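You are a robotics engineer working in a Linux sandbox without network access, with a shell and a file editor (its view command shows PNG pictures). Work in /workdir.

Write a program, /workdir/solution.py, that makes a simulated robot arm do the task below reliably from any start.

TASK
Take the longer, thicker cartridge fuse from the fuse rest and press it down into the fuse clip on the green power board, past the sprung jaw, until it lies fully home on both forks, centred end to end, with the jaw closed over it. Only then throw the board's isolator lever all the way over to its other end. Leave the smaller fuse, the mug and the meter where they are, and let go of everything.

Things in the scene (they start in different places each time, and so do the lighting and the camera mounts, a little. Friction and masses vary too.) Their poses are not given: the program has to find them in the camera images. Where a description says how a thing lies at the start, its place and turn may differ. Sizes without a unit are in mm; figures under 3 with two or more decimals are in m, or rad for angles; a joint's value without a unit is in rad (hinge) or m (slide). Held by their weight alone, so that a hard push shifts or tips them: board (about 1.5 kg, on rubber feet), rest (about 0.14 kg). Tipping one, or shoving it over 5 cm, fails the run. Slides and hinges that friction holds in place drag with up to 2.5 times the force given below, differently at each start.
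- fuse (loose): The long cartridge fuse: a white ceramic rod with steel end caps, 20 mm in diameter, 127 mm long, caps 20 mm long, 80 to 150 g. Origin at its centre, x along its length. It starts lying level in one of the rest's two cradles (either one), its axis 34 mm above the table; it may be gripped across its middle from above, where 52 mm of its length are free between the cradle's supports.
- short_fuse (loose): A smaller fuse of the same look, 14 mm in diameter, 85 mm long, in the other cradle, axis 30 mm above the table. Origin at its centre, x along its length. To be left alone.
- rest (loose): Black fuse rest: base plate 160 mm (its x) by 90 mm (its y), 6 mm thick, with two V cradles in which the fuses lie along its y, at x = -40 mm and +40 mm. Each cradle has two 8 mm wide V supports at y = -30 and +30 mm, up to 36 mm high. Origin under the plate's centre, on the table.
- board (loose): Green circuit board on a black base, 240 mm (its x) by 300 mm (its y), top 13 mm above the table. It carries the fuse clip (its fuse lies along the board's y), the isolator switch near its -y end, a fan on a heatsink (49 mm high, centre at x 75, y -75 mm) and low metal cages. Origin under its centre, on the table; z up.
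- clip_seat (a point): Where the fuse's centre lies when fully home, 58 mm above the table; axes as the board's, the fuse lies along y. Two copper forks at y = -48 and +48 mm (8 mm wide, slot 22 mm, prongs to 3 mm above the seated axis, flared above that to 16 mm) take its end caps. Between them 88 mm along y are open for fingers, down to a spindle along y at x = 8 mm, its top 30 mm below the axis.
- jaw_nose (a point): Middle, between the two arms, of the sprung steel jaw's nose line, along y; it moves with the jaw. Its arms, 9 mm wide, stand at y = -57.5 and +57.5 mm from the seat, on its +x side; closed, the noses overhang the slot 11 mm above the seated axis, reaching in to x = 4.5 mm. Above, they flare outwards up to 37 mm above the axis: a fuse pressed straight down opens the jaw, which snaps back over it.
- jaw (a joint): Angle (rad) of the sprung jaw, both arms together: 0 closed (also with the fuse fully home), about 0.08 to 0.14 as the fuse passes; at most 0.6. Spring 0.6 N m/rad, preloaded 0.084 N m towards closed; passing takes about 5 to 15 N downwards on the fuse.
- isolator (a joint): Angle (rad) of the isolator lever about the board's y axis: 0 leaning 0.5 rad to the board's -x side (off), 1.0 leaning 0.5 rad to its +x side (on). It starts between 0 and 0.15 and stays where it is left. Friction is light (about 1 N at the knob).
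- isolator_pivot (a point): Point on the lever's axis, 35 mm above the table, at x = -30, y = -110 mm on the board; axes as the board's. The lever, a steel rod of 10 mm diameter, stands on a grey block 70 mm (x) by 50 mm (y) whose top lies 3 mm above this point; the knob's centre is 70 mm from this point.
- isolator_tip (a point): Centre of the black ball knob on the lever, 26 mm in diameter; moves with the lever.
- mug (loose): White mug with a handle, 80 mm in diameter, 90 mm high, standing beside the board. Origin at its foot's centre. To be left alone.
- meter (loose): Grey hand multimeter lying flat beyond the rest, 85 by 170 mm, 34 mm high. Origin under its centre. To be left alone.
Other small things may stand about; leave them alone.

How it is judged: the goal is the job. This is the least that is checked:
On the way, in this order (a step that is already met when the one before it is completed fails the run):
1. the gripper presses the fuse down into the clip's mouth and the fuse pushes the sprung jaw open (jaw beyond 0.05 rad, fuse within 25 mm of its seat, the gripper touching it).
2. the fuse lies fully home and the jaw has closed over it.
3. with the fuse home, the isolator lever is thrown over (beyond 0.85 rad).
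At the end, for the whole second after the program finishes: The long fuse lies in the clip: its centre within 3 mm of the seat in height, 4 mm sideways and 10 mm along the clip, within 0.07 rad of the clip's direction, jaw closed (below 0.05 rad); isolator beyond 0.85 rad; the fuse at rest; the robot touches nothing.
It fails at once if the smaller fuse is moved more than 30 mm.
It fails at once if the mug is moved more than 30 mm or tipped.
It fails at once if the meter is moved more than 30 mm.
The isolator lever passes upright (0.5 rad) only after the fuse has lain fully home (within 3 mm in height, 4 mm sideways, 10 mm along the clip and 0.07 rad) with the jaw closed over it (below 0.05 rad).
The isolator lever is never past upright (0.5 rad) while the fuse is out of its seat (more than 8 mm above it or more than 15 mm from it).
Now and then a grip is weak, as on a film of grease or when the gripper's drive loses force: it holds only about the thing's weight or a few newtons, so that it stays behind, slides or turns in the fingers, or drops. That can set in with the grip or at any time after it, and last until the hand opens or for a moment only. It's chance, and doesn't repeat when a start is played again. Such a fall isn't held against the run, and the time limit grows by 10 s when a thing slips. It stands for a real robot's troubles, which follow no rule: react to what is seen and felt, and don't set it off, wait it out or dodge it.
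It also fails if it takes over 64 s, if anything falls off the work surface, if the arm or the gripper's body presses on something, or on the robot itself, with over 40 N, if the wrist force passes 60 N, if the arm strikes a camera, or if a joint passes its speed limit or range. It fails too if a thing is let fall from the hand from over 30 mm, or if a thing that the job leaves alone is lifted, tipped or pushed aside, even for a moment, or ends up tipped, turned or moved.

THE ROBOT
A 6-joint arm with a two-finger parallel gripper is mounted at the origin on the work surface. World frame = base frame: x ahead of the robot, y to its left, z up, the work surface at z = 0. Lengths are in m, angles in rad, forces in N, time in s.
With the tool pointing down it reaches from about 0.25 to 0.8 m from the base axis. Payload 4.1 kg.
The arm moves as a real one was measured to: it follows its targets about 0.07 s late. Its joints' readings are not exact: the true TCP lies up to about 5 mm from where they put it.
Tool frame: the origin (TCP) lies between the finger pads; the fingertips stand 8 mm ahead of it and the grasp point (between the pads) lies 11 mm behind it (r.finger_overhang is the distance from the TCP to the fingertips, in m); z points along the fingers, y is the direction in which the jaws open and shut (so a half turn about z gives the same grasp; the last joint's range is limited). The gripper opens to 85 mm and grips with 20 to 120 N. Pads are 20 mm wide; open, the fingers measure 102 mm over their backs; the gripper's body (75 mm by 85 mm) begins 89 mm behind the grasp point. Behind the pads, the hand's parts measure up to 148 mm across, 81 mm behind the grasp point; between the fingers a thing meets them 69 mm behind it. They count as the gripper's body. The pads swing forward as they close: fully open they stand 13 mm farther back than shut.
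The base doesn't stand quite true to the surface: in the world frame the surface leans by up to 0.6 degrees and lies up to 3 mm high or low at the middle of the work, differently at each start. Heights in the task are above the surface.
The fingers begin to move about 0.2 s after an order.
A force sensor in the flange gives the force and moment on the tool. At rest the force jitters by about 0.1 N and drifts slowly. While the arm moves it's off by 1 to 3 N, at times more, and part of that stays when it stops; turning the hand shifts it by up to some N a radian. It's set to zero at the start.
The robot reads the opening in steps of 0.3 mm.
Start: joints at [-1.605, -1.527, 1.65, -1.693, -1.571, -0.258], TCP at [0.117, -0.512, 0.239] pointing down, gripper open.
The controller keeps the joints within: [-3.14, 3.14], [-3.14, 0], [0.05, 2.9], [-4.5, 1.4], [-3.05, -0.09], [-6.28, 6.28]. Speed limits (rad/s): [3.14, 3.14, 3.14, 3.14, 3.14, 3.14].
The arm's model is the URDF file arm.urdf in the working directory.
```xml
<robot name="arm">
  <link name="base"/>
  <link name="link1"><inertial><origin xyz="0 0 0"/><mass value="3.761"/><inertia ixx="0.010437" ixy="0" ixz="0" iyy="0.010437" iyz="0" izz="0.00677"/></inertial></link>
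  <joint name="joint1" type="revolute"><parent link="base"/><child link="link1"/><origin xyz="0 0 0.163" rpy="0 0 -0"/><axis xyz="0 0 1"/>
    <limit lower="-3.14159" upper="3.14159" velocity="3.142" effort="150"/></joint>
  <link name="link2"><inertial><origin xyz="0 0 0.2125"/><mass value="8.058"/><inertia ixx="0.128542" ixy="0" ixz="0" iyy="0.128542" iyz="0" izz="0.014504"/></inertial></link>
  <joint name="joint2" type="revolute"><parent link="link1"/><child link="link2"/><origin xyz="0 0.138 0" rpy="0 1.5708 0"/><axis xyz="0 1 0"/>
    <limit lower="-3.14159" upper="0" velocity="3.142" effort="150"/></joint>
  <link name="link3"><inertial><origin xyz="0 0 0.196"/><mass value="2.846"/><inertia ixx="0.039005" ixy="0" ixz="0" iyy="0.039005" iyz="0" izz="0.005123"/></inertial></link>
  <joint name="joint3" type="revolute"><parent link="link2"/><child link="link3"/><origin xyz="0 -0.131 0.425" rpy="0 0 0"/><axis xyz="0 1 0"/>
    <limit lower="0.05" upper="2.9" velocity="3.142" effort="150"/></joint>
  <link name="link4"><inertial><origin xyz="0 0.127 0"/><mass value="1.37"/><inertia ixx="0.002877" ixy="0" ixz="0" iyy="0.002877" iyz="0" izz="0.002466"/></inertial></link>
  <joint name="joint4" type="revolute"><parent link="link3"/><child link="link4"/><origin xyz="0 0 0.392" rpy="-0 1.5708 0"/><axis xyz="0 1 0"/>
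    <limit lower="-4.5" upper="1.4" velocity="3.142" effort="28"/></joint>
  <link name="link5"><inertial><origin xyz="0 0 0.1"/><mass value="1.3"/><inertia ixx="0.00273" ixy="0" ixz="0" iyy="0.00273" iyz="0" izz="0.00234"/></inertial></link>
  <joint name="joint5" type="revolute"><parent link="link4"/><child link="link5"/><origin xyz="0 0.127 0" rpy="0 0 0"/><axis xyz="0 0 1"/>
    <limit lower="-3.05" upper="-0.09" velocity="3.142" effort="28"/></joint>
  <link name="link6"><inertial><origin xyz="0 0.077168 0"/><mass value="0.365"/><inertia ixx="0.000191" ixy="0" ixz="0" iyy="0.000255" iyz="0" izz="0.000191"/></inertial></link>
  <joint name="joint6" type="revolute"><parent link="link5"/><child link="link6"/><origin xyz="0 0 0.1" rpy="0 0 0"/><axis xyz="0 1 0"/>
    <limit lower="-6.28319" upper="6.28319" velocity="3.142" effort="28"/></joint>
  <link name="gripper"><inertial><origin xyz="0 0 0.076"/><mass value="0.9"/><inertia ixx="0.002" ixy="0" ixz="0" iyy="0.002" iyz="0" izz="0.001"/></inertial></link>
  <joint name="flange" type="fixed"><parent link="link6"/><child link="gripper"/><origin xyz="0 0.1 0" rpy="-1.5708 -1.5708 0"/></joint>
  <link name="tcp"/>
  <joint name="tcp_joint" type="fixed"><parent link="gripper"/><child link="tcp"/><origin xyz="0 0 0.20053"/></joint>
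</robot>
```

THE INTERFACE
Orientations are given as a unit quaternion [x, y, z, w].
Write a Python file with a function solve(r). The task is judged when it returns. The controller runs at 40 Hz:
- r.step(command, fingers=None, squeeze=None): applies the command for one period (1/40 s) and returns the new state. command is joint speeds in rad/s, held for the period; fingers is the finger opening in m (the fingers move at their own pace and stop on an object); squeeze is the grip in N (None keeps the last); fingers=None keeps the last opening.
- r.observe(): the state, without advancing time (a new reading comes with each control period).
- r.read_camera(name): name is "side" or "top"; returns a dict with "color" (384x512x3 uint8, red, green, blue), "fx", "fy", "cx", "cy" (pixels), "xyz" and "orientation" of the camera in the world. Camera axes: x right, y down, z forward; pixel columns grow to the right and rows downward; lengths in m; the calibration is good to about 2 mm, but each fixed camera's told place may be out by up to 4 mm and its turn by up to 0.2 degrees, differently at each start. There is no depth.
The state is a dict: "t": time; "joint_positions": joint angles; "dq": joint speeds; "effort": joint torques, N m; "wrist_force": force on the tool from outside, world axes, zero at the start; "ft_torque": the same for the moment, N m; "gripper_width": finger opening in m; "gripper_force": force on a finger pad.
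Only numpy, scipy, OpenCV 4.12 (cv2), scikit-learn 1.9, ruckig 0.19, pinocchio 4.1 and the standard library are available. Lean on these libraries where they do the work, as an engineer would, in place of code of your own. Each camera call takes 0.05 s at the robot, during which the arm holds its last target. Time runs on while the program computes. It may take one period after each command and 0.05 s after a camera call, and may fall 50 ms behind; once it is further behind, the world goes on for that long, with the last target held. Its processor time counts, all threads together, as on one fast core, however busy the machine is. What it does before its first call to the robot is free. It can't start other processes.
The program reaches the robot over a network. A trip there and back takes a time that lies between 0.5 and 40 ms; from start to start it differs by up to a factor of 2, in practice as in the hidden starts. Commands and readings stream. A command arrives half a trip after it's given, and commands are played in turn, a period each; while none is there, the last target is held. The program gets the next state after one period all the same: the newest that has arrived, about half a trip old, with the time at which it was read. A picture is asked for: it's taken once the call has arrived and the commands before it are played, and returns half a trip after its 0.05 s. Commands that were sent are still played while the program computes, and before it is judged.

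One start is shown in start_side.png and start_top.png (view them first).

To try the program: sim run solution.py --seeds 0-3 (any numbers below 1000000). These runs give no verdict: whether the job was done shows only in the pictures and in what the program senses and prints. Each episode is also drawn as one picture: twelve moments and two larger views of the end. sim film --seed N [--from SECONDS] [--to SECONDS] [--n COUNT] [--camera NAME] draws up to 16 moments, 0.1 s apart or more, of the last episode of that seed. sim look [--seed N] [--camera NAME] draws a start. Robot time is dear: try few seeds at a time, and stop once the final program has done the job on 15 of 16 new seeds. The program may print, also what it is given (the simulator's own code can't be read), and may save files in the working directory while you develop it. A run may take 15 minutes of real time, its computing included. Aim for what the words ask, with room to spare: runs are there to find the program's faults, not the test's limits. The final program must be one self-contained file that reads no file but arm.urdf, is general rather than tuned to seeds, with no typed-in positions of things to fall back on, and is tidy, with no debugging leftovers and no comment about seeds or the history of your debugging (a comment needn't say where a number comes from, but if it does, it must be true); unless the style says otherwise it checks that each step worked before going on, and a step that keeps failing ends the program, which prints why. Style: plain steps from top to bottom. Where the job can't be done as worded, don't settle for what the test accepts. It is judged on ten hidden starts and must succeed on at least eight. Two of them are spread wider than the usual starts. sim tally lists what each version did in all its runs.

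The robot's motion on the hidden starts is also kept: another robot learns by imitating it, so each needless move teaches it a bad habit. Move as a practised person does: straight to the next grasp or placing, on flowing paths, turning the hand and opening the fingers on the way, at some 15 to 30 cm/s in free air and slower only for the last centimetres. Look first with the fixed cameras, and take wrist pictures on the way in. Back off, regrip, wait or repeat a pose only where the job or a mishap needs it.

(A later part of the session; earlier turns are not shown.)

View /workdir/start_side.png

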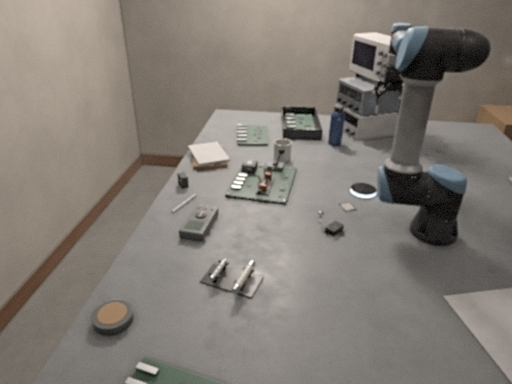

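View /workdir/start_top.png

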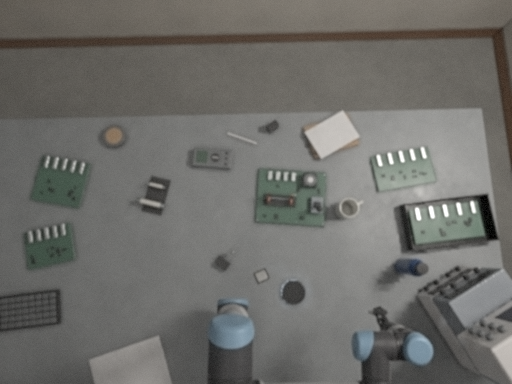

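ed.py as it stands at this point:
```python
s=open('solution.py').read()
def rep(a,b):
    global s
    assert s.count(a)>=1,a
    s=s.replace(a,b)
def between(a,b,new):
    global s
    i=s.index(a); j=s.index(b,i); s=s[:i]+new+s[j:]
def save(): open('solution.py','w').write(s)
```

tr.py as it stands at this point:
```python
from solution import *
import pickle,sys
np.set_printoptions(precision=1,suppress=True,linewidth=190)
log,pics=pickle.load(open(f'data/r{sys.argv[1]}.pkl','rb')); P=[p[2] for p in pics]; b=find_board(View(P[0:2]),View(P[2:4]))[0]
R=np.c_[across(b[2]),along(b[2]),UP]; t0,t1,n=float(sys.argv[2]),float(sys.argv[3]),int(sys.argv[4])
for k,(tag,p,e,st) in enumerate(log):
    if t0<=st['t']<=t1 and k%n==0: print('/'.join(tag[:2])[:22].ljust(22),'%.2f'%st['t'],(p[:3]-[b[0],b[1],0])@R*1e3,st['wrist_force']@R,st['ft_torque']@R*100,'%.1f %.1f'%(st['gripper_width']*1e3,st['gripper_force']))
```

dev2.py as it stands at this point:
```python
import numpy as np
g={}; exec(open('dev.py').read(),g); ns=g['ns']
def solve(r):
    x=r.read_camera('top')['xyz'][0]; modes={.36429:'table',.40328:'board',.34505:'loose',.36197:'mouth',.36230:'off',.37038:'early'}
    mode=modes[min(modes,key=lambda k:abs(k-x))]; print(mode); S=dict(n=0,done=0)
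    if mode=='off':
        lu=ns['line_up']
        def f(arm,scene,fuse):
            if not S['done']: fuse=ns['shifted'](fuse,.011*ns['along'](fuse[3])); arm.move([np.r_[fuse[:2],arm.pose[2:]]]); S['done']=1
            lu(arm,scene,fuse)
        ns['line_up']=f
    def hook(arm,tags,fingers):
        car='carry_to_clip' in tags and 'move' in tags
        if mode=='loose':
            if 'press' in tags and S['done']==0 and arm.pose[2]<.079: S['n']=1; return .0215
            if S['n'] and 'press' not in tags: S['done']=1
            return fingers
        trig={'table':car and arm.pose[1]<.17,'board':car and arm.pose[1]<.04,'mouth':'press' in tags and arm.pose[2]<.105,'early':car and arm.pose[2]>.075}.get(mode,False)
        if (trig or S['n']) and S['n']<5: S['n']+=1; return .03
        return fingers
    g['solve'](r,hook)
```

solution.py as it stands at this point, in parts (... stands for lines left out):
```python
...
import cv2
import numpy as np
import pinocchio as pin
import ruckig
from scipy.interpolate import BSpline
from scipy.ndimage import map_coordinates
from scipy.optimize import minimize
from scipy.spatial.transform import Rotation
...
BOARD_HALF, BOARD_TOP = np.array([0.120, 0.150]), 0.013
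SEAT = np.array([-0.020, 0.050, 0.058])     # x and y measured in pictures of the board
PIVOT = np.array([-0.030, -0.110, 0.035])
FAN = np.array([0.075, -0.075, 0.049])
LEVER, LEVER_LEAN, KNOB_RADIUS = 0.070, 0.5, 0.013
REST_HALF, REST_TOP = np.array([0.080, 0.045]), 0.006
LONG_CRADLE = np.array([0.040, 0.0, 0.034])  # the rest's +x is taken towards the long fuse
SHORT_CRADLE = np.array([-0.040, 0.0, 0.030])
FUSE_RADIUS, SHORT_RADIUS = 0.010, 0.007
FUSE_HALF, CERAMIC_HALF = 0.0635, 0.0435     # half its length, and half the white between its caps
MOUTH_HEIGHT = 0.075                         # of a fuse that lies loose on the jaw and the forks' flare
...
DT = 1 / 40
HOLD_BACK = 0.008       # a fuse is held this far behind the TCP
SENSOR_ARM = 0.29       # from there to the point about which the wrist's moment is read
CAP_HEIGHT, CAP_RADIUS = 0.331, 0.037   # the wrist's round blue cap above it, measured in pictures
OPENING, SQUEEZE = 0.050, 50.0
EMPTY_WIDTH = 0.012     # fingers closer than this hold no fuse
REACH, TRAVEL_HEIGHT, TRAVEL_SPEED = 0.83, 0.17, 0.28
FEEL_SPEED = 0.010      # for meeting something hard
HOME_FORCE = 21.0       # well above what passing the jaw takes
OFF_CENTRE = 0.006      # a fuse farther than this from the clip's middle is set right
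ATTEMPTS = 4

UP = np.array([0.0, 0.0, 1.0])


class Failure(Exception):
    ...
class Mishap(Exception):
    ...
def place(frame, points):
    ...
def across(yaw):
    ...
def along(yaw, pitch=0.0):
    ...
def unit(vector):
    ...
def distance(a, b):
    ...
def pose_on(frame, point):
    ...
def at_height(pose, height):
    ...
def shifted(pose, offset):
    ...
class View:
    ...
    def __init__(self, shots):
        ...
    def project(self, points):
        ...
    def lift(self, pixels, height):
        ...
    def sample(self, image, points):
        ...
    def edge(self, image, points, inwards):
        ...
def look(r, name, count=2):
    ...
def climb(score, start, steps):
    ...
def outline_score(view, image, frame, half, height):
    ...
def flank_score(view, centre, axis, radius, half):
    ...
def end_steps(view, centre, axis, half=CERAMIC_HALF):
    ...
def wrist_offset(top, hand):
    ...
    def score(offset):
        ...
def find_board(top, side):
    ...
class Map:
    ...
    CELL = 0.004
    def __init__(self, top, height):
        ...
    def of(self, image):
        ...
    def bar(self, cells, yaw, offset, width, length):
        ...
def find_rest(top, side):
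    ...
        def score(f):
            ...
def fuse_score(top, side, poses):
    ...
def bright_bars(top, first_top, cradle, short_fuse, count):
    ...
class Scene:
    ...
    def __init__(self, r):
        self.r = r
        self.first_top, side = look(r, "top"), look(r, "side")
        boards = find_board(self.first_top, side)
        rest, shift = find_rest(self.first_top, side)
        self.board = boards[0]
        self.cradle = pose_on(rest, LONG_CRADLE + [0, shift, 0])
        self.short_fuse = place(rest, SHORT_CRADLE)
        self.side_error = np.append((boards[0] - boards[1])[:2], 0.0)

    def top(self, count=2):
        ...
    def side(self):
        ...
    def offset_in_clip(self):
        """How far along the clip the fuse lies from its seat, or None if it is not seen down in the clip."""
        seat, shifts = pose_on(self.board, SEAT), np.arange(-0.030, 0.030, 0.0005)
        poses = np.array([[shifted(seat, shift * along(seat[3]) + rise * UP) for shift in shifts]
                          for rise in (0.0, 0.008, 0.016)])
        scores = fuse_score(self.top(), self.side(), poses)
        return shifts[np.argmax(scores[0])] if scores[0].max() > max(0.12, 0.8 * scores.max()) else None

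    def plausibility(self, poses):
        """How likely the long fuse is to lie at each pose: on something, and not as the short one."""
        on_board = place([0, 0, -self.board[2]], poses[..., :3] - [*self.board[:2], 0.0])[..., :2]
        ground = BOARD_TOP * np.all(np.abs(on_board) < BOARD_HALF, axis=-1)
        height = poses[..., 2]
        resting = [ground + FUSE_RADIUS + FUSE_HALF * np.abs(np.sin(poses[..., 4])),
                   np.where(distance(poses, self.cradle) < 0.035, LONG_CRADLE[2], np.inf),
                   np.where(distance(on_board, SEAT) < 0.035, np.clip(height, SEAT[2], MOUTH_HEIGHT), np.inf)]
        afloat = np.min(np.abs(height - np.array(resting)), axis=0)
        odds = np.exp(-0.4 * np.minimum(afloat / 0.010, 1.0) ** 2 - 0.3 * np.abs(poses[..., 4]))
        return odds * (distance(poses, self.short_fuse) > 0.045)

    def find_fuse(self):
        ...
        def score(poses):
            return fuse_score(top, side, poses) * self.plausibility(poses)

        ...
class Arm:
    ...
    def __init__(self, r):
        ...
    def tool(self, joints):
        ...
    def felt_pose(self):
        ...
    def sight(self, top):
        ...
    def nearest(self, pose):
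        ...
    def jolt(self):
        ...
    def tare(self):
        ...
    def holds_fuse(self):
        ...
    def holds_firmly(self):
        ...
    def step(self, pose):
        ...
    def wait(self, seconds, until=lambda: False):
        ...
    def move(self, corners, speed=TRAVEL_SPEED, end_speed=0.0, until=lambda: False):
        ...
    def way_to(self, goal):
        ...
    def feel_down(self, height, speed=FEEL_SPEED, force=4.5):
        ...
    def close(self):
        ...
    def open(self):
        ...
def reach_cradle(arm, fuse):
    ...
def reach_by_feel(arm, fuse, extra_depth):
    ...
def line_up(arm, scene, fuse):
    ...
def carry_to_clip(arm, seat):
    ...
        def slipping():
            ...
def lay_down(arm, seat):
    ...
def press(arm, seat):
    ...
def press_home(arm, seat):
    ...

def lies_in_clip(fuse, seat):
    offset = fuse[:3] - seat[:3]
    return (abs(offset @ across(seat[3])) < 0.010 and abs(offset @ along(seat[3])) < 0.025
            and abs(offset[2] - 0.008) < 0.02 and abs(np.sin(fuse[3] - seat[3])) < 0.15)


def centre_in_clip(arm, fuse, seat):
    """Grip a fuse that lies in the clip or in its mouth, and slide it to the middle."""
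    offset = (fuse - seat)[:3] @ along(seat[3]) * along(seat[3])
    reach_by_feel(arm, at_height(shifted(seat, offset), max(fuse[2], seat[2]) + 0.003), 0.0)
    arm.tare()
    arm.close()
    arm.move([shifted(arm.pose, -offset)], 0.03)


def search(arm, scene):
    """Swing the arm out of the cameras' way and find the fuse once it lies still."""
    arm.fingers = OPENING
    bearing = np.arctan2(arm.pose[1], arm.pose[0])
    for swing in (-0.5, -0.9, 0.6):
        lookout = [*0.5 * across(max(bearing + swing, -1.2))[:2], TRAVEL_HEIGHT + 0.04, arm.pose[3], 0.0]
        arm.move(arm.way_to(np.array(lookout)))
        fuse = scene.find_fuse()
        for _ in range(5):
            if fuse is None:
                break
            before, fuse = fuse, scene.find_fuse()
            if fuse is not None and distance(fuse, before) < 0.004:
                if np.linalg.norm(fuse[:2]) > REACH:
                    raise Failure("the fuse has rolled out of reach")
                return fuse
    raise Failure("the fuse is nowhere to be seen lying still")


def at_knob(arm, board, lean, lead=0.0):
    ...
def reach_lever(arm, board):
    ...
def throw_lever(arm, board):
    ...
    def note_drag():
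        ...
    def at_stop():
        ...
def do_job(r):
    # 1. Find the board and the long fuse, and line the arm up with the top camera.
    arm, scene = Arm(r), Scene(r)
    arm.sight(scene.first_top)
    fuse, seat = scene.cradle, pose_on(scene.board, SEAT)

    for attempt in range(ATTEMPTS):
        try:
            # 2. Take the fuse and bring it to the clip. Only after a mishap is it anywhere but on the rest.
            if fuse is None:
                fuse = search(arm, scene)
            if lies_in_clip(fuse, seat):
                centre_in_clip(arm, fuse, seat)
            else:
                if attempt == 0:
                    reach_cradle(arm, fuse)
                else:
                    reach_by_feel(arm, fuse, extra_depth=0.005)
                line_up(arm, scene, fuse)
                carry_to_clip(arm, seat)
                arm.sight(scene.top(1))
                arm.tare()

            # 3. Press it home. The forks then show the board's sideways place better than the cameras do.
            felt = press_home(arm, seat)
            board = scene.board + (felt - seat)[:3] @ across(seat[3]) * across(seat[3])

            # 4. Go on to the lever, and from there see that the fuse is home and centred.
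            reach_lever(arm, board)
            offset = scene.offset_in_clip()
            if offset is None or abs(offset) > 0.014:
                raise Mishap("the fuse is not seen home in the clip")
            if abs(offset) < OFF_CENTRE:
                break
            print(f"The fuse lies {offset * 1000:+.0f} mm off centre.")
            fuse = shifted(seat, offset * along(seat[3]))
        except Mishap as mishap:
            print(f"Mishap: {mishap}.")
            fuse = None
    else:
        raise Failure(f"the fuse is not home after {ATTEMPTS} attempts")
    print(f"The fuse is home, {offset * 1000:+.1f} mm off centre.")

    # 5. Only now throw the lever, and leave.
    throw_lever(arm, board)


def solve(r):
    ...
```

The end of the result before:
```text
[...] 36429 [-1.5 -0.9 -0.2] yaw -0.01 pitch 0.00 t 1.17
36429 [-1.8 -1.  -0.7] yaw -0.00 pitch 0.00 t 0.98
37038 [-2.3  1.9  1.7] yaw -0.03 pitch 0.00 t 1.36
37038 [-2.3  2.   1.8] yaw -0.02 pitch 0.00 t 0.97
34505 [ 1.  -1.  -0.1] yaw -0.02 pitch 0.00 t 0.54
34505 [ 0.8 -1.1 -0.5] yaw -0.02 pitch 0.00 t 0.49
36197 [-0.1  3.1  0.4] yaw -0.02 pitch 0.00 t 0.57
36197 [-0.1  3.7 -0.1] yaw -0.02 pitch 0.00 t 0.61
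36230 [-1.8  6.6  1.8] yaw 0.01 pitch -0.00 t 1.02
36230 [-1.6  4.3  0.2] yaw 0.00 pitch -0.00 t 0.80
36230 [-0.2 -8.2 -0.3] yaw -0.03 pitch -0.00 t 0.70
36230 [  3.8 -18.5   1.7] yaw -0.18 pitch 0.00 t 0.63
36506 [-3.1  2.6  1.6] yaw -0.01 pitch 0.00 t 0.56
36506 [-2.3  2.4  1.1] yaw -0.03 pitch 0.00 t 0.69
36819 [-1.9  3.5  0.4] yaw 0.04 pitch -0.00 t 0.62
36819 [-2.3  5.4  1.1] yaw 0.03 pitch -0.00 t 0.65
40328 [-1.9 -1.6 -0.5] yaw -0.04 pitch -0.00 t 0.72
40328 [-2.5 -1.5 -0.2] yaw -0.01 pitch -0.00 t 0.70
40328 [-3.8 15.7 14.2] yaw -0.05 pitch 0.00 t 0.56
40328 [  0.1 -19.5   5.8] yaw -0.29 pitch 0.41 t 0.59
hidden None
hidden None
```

```bash
cd /workdir; python - <<'E'
from ed import *
rep("OFF_CENTRE = 0.006      # a fuse farther than this from the clip's middle is set right","OFF_CENTRE = 0.007      # a fuse farther than this from the clip's middle is set right")
between("        return shifts[np.argmax(scores[0])] if","    def plausibility",'''        offset = shifts[np.argmax(scores[0])]
        return offset if scores[0].max() > max(0.12, 0.8 * scores.max()) and abs(offset) < 0.014 else None

''')
rep("or None if it is not seen down in the clip.","or None if it is not seen on both forks.")
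rep("if offset is None or abs(offset) > 0.014:","if offset is None:")
between("def centre_in_clip","def search",'''def centre_in_clip(arm, scene_offset_placeholder):
''')
between("def centre_in_clip","def search",'''def centre_in_clip(arm, fuse, seat, pressed):
    """Grip a fuse that lies in the clip or in its mouth, and slide it to the middle."""
    offset = (fuse - seat)[:3] @ along(seat[3]) * along(seat[3])
    reach_by_feel(arm, at_height(shifted(seat, offset), max(fuse[2], seat[2]) + 0.003), 0.0)
    arm.tare()
    arm.close()
    if not pressed and fuse[2] < seat[2] + 0.008:
        # It has only fallen in: draw it back up to the jaw, to press it home properly.
        unloaded = arm.free_state["wrist_force"][2]
        arm.move([shifted(arm.pose, 0.014 * UP)], 0.015,
                 until=lambda: arm.state["wrist_force"][2] < unloaded - 9.0)
    arm.move([shifted(arm.pose, -offset)], 0.03)


''')
rep('''                return fuse
    raise Failure("the fuse is nowhere''','''                offset = scene.offset_in_clip() if distance(fuse, scene.seat) < 0.03 else None
                return fuse if offset is None else shifted(scene.seat, offset * along(scene.seat[3]))
    raise Failure("the fuse is nowhere''')
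rep("        self.board = boards[0]\n","        self.board, self.seat = boards[0], pose_on(boards[0], SEAT)\n")
rep("seat, shifts = pose_on(self.board, SEAT), np","seat, shifts = self.seat, np")
rep("fuse, seat = scene.cradle, pose_on(scene.board, SEAT)","fuse, seat, pressed = scene.cradle, scene.seat, False")
rep("centre_in_clip(arm, fuse, seat)\n","centre_in_clip(arm, fuse, seat, pressed)\n")
rep("            felt = press_home(arm, seat)\n","            felt, pressed = press_home(arm, seat), True\n")
save()
s=open('dev2.py').read()
s=s.replace(".34505:'loose'",".34505:'turn'").replace("if mode=='off':","if mode in('off','turn'):").replace(".011*ns",".011*(1 if mode=='off' else .6)*ns")
s=s.replace("        trig=","        if mode=='turn':\n            if car and arm.pose[2]>.13 and S['n']<14: S['n']+=1; return .0199\n            return fingers\n        trig=")
open('dev2.py','w').write(s)
E
sim run dev2.py --seeds 2-3; sim run dev2.py --seeds 6-7
```

```text
seed 2: ran (27.23 s, 0.61 s of it while the program computed)
  peaks (forces smoothed over 0.04 s; joint_speed as a share of its limit): {'wrist_N': 24.25, 'joint_speed': 0.24}
  printed:
    mouth
    Mishap: the fuse left the fingers at the clip.
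    The fuse slid up in the fingers; gripping it again in the clip's mouth.
    The fuse is home, +1.0 mm off centre.
    The lever is thrown; its stop was felt +0.3 mm from where it was expected.
    key 36197
seed 3: ran (23.12 s, 0.08 s of it while the program computed)
  peaks (forces smoothed over 0.04 s; joint_speed as a share of its limit): {'wrist_N': 24.86, 'joint_speed': 0.42}
  printed:
    off
    The fuse lies -9 mm off centre.
    The fuse is home, +1.5 mm off centre.
    The lever is thrown; its stop was felt -0.3 mm from where it was expected.
    key 36230
seed 2 drawn, picture: /workdir/pics/film_30_2.png
seed 3 drawn, picture: /workdir/pics/film_30_3.png
2 run
seed 6: ran (22.88 s, 0.44 s of it while the program computed)
  peaks (forces smoothed over 0.04 s; joint_speed as a share of its limit): {'wrist_N': 27.74, 'joint_speed': 0.25}
  printed:
    board
    Mishap: the fuse fell, or struck something, on the way.
    The fuse is home, +1.0 mm off centre.
    The lever is thrown; its stop was felt -0.7 mm from where it was expected.
    key 40328
seed 7: ran (16.46 s, 0.07 s of it while the program computed)
  peaks (forces smoothed over 0.04 s; joint_speed as a share of its limit): {'wrist_N': 29.59, 'joint_speed': 0.24}
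  printed:
    turn
    The fuse is home, +5.0 mm off centre.
    The lever is thrown; its stop was felt -1.1 mm from where it was expected.
    key 34505
seed 6 drawn, picture: /workdir/pics/film_32_6.png
seed 7 drawn, picture: /workdir/pics/film_32_7.png
2 run
```

```bash
cd /workdir; python ana.py 36197 36230 40328 34505 | cut -c1-140; python tr.py 36197 12 21.5 6 | cut -c1-110; echo; python tr.py 40328 13.3 18 4| cut -c1-110; echo; python tr.py 34505 5.5 10 8| cut -c1-110
```

View /workdir/pics/t.png

```text
36197 board [ 646.6 -136.1 5997.7] moved [ 0.2 -0.3  5.4] rest [462.5 356.1  -8.9] moved [ -0.7   0.  -19.6] errs [3.2 2.8] [5.6 0.5] [3.6 1
36230 board [586.  -76.7  65.2] moved [-0.4 -0.7 -6.7] rest [ 538.8  198.4 5591.4] moved [ 0.4  0.2 -0.5] errs [0.3 0.2] [-0.1 -3.5] [-0.8 -
40328 board [ 553.4  -76.5 6199.3] moved [-0.3  0.6 -4.7] rest [ 542.1  272.2 6047.3] moved [ 0.9 -0.4 -5.4] errs [-5.8 -1. ] [-5.9 -4.6]
34505 board [ 461.3 -186.6 6098.6] moved [ -0.6  -2.1 -16.5] rest [ 508.7  274.1 3207.6] moved [  0.2   0.6 -16.3] errs [0.2 1. ] [-2.1 -4.7
move/reach_by_feel     12.10 [-178.9 -205.2  207.9] [-1.1 -1.3 -0.3] [-8.6  4.8  1.6] 50.0 0.0
move/reach_by_feel     12.25 [-162.9 -179.4  203.7] [ 0.5 -2.  -0.3] [-7.8  5.6  1.7] 50.0 0.0
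move/reach_by_feel     12.40 [-141.4 -144.8  197.7] [-0.8 -0.1  0.9] [1.2 0.  0.6] 50.0 0.0
move/reach_by_feel     12.55 [-119.5 -109.6  190.7] [ 0.5 -2.  -0.4] [ 2.5 -0.8  0.8] 50.0 0.0
move/reach_by_feel     12.70 [-97.8 -74.6 182.6] [ 0.1 -2.   1.1] [ 2.4 -2.   1.7] 50.0 0.0
move/reach_by_feel     12.85 [-76.2 -39.9 172.8] [-0.4  1.1  1.2] [ 2.7 -1.3  1.7] 50.0 0.0
move/reach_by_feel     13.00 [-55.1  -5.9 160.4] [-0.3 -1.5 -0.3] [ 3.  -1.4  2.2] 50.0 0.0
move/reach_by_feel     13.15 [-35.7  25.3 143. ] [ 1.4 -0.4  1. ] [ 8.8 -5.5  1.5] 50.0 0.0
move/reach_by_feel     13.30 [-23.6  44.7 121. ] [-0.7  0.8  0.6] [14.  -9.3  0.8] 50.0 0.0
move/reach_by_feel     13.45 [-20.2  50.1 100.3] [-0.5 -0.5 -0.1] [ 9.  -5.9  1.4] 50.0 0.0
move/reach_by_feel     13.60 [-20.   50.5  88.6] [-0.3 -1.3 -0.6] [ 3.3 -1.2  0.2] 50.0 0.0
feel_down/reach_by_fee 13.75 [-20.   50.5  85.8] [-0.2 -0.8 -0.5] [ 2.4 -0.5  1.4] 50.0 0.0
feel_down/reach_by_fee 13.90 [-20.   50.5  84.2] [ 0.2 -0.6  0.2] [ 2.1 -0.1  1.4] 50.0 0.0
feel_down/reach_by_fee 14.05 [-20.   50.5  82.8] [ 0.  -0.6  0.1] [ 1.9 -1.2  0.4] 50.0 0.0
feel_down/reach_by_fee 14.20 [-20.   50.5  81.2] [ 0.  -0.9  0.2] [ 2.3 -0.3  1.2] 50.0 0.0
feel_down/reach_by_fee 14.35 [-20.   50.5  79.8] [-0.3 -0.8  0.1] [ 2.3 -1.1  2. ] 50.0 0.0
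feel_down/reach_by_fee 14.50 [-20.   50.5  78.2] [-0.  -1.1  0.1] [ 2.5 -1.   1.4] 50.0 0.0
feel_down/reach_by_fee 14.65 [-20.   50.5  76.8] [ 0.1 -0.5  0.5] [ 1.2 -0.3  0.8] 50.0 0.0
feel_down/reach_by_fee 14.80 [-20.   50.5  75.2] [-0.6 -0.9 -0.2] [ 2.  -2.1  1.5] 50.0 0.0
feel_down/reach_by_fee 14.95 [-20.   50.5  73.8] [-0.3 -0.8  0.1] [ 2.  -0.7  1.5] 50.0 0.0
feel_down/reach_by_fee 15.10 [-20.   50.5  72.2] [-1.2 -0.3  0.3] [ 2.  -0.9  1.3] 50.0 0.0
feel_down/reach_by_fee 15.25 [-20.   50.5  70.8] [-0.5 -0.7 -0. ] [ 1.7 -0.2  1.2] 50.0 0.0
feel_down/reach_by_fee 15.40 [-20.   50.5  69.2] [ 0.1 -0.7  0.8] [2.7 0.6 0.9] 50.0 0.0
feel_down/reach_by_fee 15.55 [-20.   50.5  67.7] [-0.4 -0.5  0.7] [2.3 0.5 0.6] 50.0 0.0
feel_down/reach_by_fee 15.70 [-20.   50.5  66.2] [-0.1 -0.8  0.6] [ 3.  -0.9  2.1] 50.0 0.0
feel_down/reach_by_fee 15.85 [-20.   50.5  64.7] [-0.7 -0.4  0.5] [ 2.  -0.4  0.6] 50.0 0.0
feel_down/reach_by_fee 16.00 [-20.   50.5  63.2] [-0.4 -1.   0.6] [ 1.6 -0.4  1.3] 50.0 0.0
feel_down/reach_by_fee 16.15 [-20.   50.5  61.7] [-0.4 -1.   0.1] [ 2.4 -0.4  1.3] 50.0 0.0
wait/close             16.30 [-20.   50.5  61. ] [ 0.2 -0.8  0.1] [2.5 0.  1.4] 50.0 0.0
wait/close             16.45 [-20.   50.5  61. ] [ 0.1 -0.8 -0.1] [ 3.2 -1.3  0.6] 47.7 0.0
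wait/close             16.60 [-20.   50.5  61. ] [ 0.1 -0.8  0. ] [ 2.4 -0.4  1.7] 25.3 0.0
wait/close             16.75 [-20.   50.5  61. ] [-0.4 -0.8  3.1] [ 1.8 18.4  3.9] 16.1 51.6
move/centre_in_clip    16.90 [-20.   50.5  62.5] [-0.6 -1.2 -1. ] [ 0.3 16.8  4.6] 16.4 46.0
move/centre_in_clip    17.05 [-20.   50.5  64.7] [-0.6 -0.8 -0.4] [ 2.2 11.   2.1] 19.7 1.6
move/centre_in_clip    17.20 [-20.   50.5  67. ] [-0.8 -0.8 -0.8] [2.7 6.6 2.8] 19.7 2.6
move/centre_in_clip    17.35 [-20.   50.5  69.2] [-0.8 -0.2 -0.4] [2.1 5.4 2.1] 19.7 2.6
move/centre_in_clip    17.50 [-20.   50.5  71.5] [ 0.1 -1.  -1.1] [2.4 3.  3. ] 19.7 2.6
move/centre_in_clip    17.65 [-20.   50.5  73.8] [-0.  -1.  -0.3] [2.1 1.5 2.3] 19.7 2.6
move/centre_in_clip    17.80 [-20.   50.5  75. ] [-0.8 -1.1  0.2] [ 1.8 10.9  2. ] 19.7 2.6
move/centre_in_clip    17.95 [-20.  50.  75.] [-0.5 -0.8  0.1] [ 9.1 -1.2  3. ] 19.7 2.6
press/press_home       18.10 [-20.   50.   72.2] [-0.6 -0.4  0.2] [2.3 6.  3.5] 19.7 3.3
press/press_home       18.25 [-20.   50.   69.2] [-0.3 -0.3  1.1] [1.6 6.  2.8] 19.7 3.4
press/press_home       18.40 [-20.   50.   66.2] [-0.6 -0.8  0.4] [2.5 7.3 2.9] 19.7 2.5
press/press_home       18.55 [-20.   50.   63.2] [-0.9 -0.3 -0.4] [1.8 9.5 2.5] 19.7 2.7
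press/press_home       18.70 [-20.   50.   60.2] [-0.5 -1.2  0.9] [ 2.3 14.6  2.9] 19.7 2.8
press/press_home       18.85 [-20.   50.   57.2] [-0.3 -0.3  0.4] [ 1.4 15.3  2.6] 19.7 2.7
press/press_home       19.00 [-20.   50.   54.2] [-0.9 -0.5 -0. ] [ 2.3 16.1  3.2] 19.7 2.7
press/press_home       19.15 [-20.   50.   51.2] [-0.8 -0.6  0.5] [ 2.1 16.9  2.9] 19.7 2.7
press/press_home       19.30 [-20.   50.   48.2] [-0.6 -0.6  0.6] [ 2.7 16.7  2.7] 19.7 2.7
wait/open              19.45 [-20.   50.   47.7] [-0.3 -0.8  0.2] [ 1.8 11.9  3.2] 19.7 2.7
wait/open              19.60 [-20.   50.   47.7] [-0.2 -0.7  0.1] [ 2.7 -0.7  1.3] 29.6 0.0
move/press_home        19.75 [-20.   50.   48.7] [-0.2 -0.8 -0.2] [ 2.4 -0.8  1.1] 49.7 0.0
move/press_home        19.90 [-20.   50.   58.9] [-1.2 -0.3 -0.9] [ 1.7 -1.3  0.4] 50.0 0.0
move/press_home        20.05 [-20.  50.  68.] [-0.5 -1.1  0.5] [ 1.9 -1.9  1.4] 50.0 0.0
wait/close             20.20 [-20.  50.  69.] [-0.5 -0.7 -0.2] [ 2.7 -1.6  1.2] 50.0 0.0
wait/close             20.35 [-20.  50.  69.] [-0.4 -1.  -0.4] [ 2.8 -2.5  1.8] 50.0 0.0
wait/close             20.50 [-20.  50.  69.] [-0.3 -0.9 -0.5] [ 2.2 -1.8  2. ] 32.9 0.0
wait/close             20.65 [-20.  50.  69.] [-2.  -0.9  3.5] [ 0.2 50.   7.3] 15.5 52.0
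press/press_home       20.80 [-20.   50.   67.3] [-5.6 -0.9 15.1] [  0.5 166.3  10.9] 15.5 53.1
wait/open              20.95 [-20.4  50.   66.9] [-7.1 -1.  22.6] [ -3.2 215.4  16.5] 15.5 53.8
wait/open              21.10 [-20.4  50.   66.9] [ 0.1 -0.   0.8] [ 4.6 -4.3  1.7] 21.4 0.0
move/reach_lever       21.25 [-20.4  50.   67. ] [-0.5 -1.   0.1] [ 2.  -1.2  1.2] 43.8 0.0
move/reach_lever       21.40 [-20.4  50.   74.3] [-0.3 -1.  -1.7] [ 1.9 -1.6  0.7] 50.0 0.0

feel_down/reach_by_fee 13.38 [-20.   47.5  66.5] [ 0.6 -0.6 -0.1] [ 0.1 -1.9 -0.8] 50.0 0.0
feel_down/reach_by_fee 13.47 [-20.   47.5  65.5] [ 0.1 -0.7 -0. ] [ 0.4 -3.8 -0.8] 50.0 0.0
feel_down/reach_by_fee 13.57 [-20.   47.5  64.5] [ 0.6 -0.9  0.2] [-0.2 -1.2  2.1] 50.0 0.0
feel_down/reach_by_fee 13.68 [-20.   47.5  63.5] [ 0.8 -1.   0.6] [ 0.2 -2.1  1.7] 50.0 0.0
feel_down/reach_by_fee 13.78 [-20.   47.5  62.5] [ 0.4 -0.6  0.8] [ 0.9 -1.4  1. ] 50.0 0.0
feel_down/reach_by_fee 13.88 [-20.   47.5  61.5] [ 0.7 -1.2  0.5] [ 0.4 -2.3  1. ] 50.0 0.0
wait/close             13.97 [-20.   47.5  61. ] [ 0.3 -0.7 -0.3] [-0.4 -2.  -0.3] 50.0 0.0
wait/close             14.07 [-20.   47.5  61. ] [ 0.4 -0.8  0.1] [-0.8 -2.1 -0.4] 50.0 0.0
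wait/close             14.18 [-20.   47.5  61. ] [ 0.7 -0.4  0.1] [-0.2 -2.7 -0.2] 44.1 0.0
wait/close             14.28 [-20.   47.5  61. ] [ 0.6 -0.6 -0. ] [-0.3 -2.9  0.2] 29.0 0.0
wait/close             14.38 [-20.   47.5  61. ] [-8.7 -0.2  8.7] [  9.8 289.7   7.9] 16.4 52.2
move/centre_in_clip    14.47 [-20.   47.5  61. ] [-7.5 -0.1  6.5] [  4.1 246.8   8.2] 16.4 52.0
move/centre_in_clip    14.57 [-20.   47.5  62.1] [-5.  -0.9 -1. ] [ -8.  162.5   8.7] 16.4 51.3
move/centre_in_clip    14.68 [-20.   47.5  63.6] [-2.2 -0.8 -5.9] [-1.1 92.8  3.9] 16.4 50.8
move/centre_in_clip    14.78 [-20.   47.5  65.1] [-3.2 -0.7 -5.2] [  0.5 107.8   4.3] 16.4 50.8
move/centre_in_clip    14.88 [-20.   47.5  66.6] [-3.4 -0.2 -4.3] [  1.6 117.4   2.8] 16.4 50.9
move/centre_in_clip    14.97 [-20.   47.5  68.1] [-3.5 -0.1 -3.6] [ -0.  108.8   1.5] 16.4 51.0
move/centre_in_clip    15.07 [-20.   47.5  69.6] [-3.1 -0.6 -3.1] [ -3.2 106.4   4.3] 16.4 51.0
move/centre_in_clip    15.18 [-20.   47.5  71.1] [-3.3 -0.5 -2.7] [ -3.7 109.3   7.7] 16.4 51.1
move/centre_in_clip    15.28 [-20.   47.5  72.6] [-3.4 -0.5 -2.2] [ -5.  109.8   9.8] 16.4 51.1
move/centre_in_clip    15.38 [-20.   47.5  74.1] [-2.8 -0.1 -1.4] [ -2.2 107.    9.5] 16.4 51.2
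move/centre_in_clip    15.47 [-20.   47.5  75. ] [-3.3 -0.3 -1.1] [ -1.8 104.6  10.2] 16.4 51.2
move/centre_in_clip    15.57 [-20.   47.9  75. ] [-3.3 -0.8 -0.9] [-12.6 104.9  11.3] 16.4 51.3
move/centre_in_clip    15.68 [-20.   49.8  75. ] [-2.7 -1.2  0. ] [-21.3 103.1   8.7] 16.4 51.3
press/press_home       15.78 [-20.   50.   74.7] [-2.8 -0.6 -0.1] [-18.1 100.9   6. ] 16.4 51.3
press/press_home       15.88 [-20.   50.   72.7] [-2.9 -0.6  0.4] [  4.9 101.6   6.5] 16.4 51.4
press/press_home       15.97 [-20.   50.   70.7] [-3.2 -0.4  0.1] [  3.4 104.6  10.6] 16.4 51.3
press/press_home       16.07 [-20.   50.   68.7] [-3.7 -0.3 -0.1] [  3.1 107.7   7.8] 16.4 51.3
press/press_home       16.18 [-20.   50.   66.7] [-3.3 -0.7 -0.7] [  1.  104.8   5.5] 16.4 51.2
press/press_home       16.27 [-20.1  50.   64.7] [-4.  -0.7 -1.5] [  2.6 136.7   8.1] 16.4 51.2
press/press_home       16.38 [-20.2  50.   62.7] [-3.3 -0.5 -1.9] [  1.7 103.9   6.5] 16.4 51.1
press/press_home       16.48 [-20.2  50.   60.7] [-2.4 -0.4 -2. ] [ 3.  92.4  6.7] 16.4 51.1
wait/open              16.57 [-20.7  50.   59.5] [-13.3   1.8  26.4] [ 58.  419.    7.2] 16.4 53.9
wait/open              16.68 [-20.7  50.   59.5] [-11.9   1.4  23.9] [ 47.2 374.    6.6] 16.4 53.7
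wait/open              16.77 [-20.7  50.   59.5] [-7.1  0.3 12.3] [ 22.4 232.2   2.4] 18.8 16.0
wait/open              16.88 [-20.7  50.   59.5] [ 0.5 -0.2  0.3] [-0.2 -1.1  0.2] 33.6 0.0
move/reach_lever       16.98 [-20.7  50.   59.9] [ 0.3 -0.6  0. ] [-0.2 -3.1 -1.2] 48.4 0.0
move/reach_lever       17.07 [-20.7  50.   64.7] [ 0.2 -0.3  0.1] [ 1.  -2.6 -1.3] 50.0 0.0
move/reach_lever       17.18 [-20.7  50.   76.3] [ 0.3 -0.6 -1.3] [-1.  -3.8 -0. ] 50.0 0.0
move/reach_lever       17.27 [-20.7  49.6  95. ] [ 0.2  0.1 -0.8] [-0.2 -3.1  1. ] 50.0 0.0
move/reach_lever       17.38 [-21.3  47.3 120.1] [-0.2  1.2 -1.1] [ 4.8 -5.9 -1.2] 50.0 0.0
move/reach_lever       17.48 [-23.8  36.9 145.5] [ 1.6  1.8 -1.3] [18.7 -9.7 -0.1] 50.0 0.0
move/reach_lever       17.57 [-29.4  14.  160.1] [2.6 0.3 0.5] [15.9 -7.8  0.2] 50.0 0.0
move/reach_lever       17.68 [-35.8 -12.5 165.9] [-0.7 -0.2 -1.1] [ 2.6 -3.6  0.1] 50.0 0.0
move/reach_lever       17.77 [-42.4 -39.7 167.2] [ 1.6 -0.7  0.8] [-1.  -3.  -0.3] 50.0 0.0
move/reach_lever       17.88 [-48.9 -66.8 164.9] [2.4 0.  1.4] [-0.5 -1.4 -0.6] 50.0 0.0
move/reach_lever       17.98 [-54.9 -91.5 157.4] [-0.1 -1.6  1.8] [-6.9  0.5 -0.7] 50.0 0.0

move/carry_to_clip     5.61 [-75.2 445.7  47.3] [ 0.2 -0.2 -3.5] [ 1.2 -0.2  0.4] 16.8 51.3
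move/carry_to_clip     5.81 [-74.9 443.8  87.9] [-0.5 -0.6 -2. ] [ 7.  -0.7  0.2] 16.8 51.3
move/carry_to_clip     6.01 [-71.5 419.2 135.8] [0.1 1.4 0.8] [23.1  1.2 -0.7] 16.8 51.3
move/carry_to_clip     6.21 [-64.4 368.  155.7] [ 0.1  0.7 -0.6] [ 3.6 -1.5  0.7] 19.7 2.9
move/carry_to_clip     6.41 [-56.7 313.3 163.4] [ 0.9 -1.  -1.3] [ 0.7 -2.1 -0. ] 19.7 0.8
move/carry_to_clip     6.61 [-49.  258.2 166.7] [ 1.6 -0.7  0.3] [ 0.7 -2.5 -0.4] 16.4 52.0
move/carry_to_clip     6.81 [-41.3 203.  167.3] [ 0.3 -1.3 -0.4] [ 0.  -2.2 -0.5] 16.4 52.0
move/carry_to_clip     7.01 [-33.6 147.8 165.5] [ 0.1 -0.2 -1.1] [ 1.  -1.1 -0.1] 16.4 52.0
move/carry_to_clip     7.21 [-26.1  93.6 159.7] [ 0.4 -1.7 -0.9] [-3.3 -3.   0. ] 16.4 52.0
move/carry_to_clip     7.41 [-20.8  55.8 143.2] [-0.1 -2.2 -0.3] [-18.6  -4.6  -0.2] 16.4 52.0
move/carry_to_clip     7.61 [-20.   50.  119.8] [ 0.5 -0.4 -1.2] [-5.4 -3.2 -0.3] 16.4 52.0
move/carry_to_clip     7.81 [-20.  50. 113.] [ 0.7 -0.4 -1.2] [-1.1 -2.9  0.3] 16.4 52.0
press/press_home       8.06 [-20.4  50.7 106.8] [ 0.2 -0.7 -0.5] [-3.2 -4.2  0.2] 16.4 52.0
press/press_home       8.26 [-20.1  50.1  96.7] [ 0.5 -1.3 -0.6] [-1.8 -2.2 -0.1] 16.4 52.0
press/press_home       8.46 [-20.   50.   86.7] [ 0.  -0.4 -0.7] [ 2.5 14.3  3.4] 16.4 52.1
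press/press_home       8.66 [-20.   50.   81.2] [-2.  -0.3  1.7] [27.3 72.7 14.3] 16.4 52.3
press/press_home       8.86 [-20.   50.   77.2] [-2.5 -0.4  0.4] [15.6 88.7 19. ] 16.4 52.2
press/press_home       9.06 [-20.   50.   73.2] [-2.8 -0.1 -0.7] [ 6.2 94.3 18.8] 16.4 52.2
press/press_home       9.26 [-20.   50.   69.2] [-2.7 -1.  -2.4] [-7.8 85.9 16.6] 16.4 52.0
press/press_home       9.46 [-20.   50.   65.2] [-2.4 -0.7  1.7] [ -8.5  67.9 -14.1] 16.4 52.3
press/press_home       9.66 [-20.   50.   61.3] [-3.2 -0.8  5.2] [  3.8  95.3 -14.9] 16.4 52.6
press/press_home       9.86 [-20.   50.   57.9] [-3.4 -2.  10.6] [  9.9 113.5 -12.9] 16.4 53.1
```

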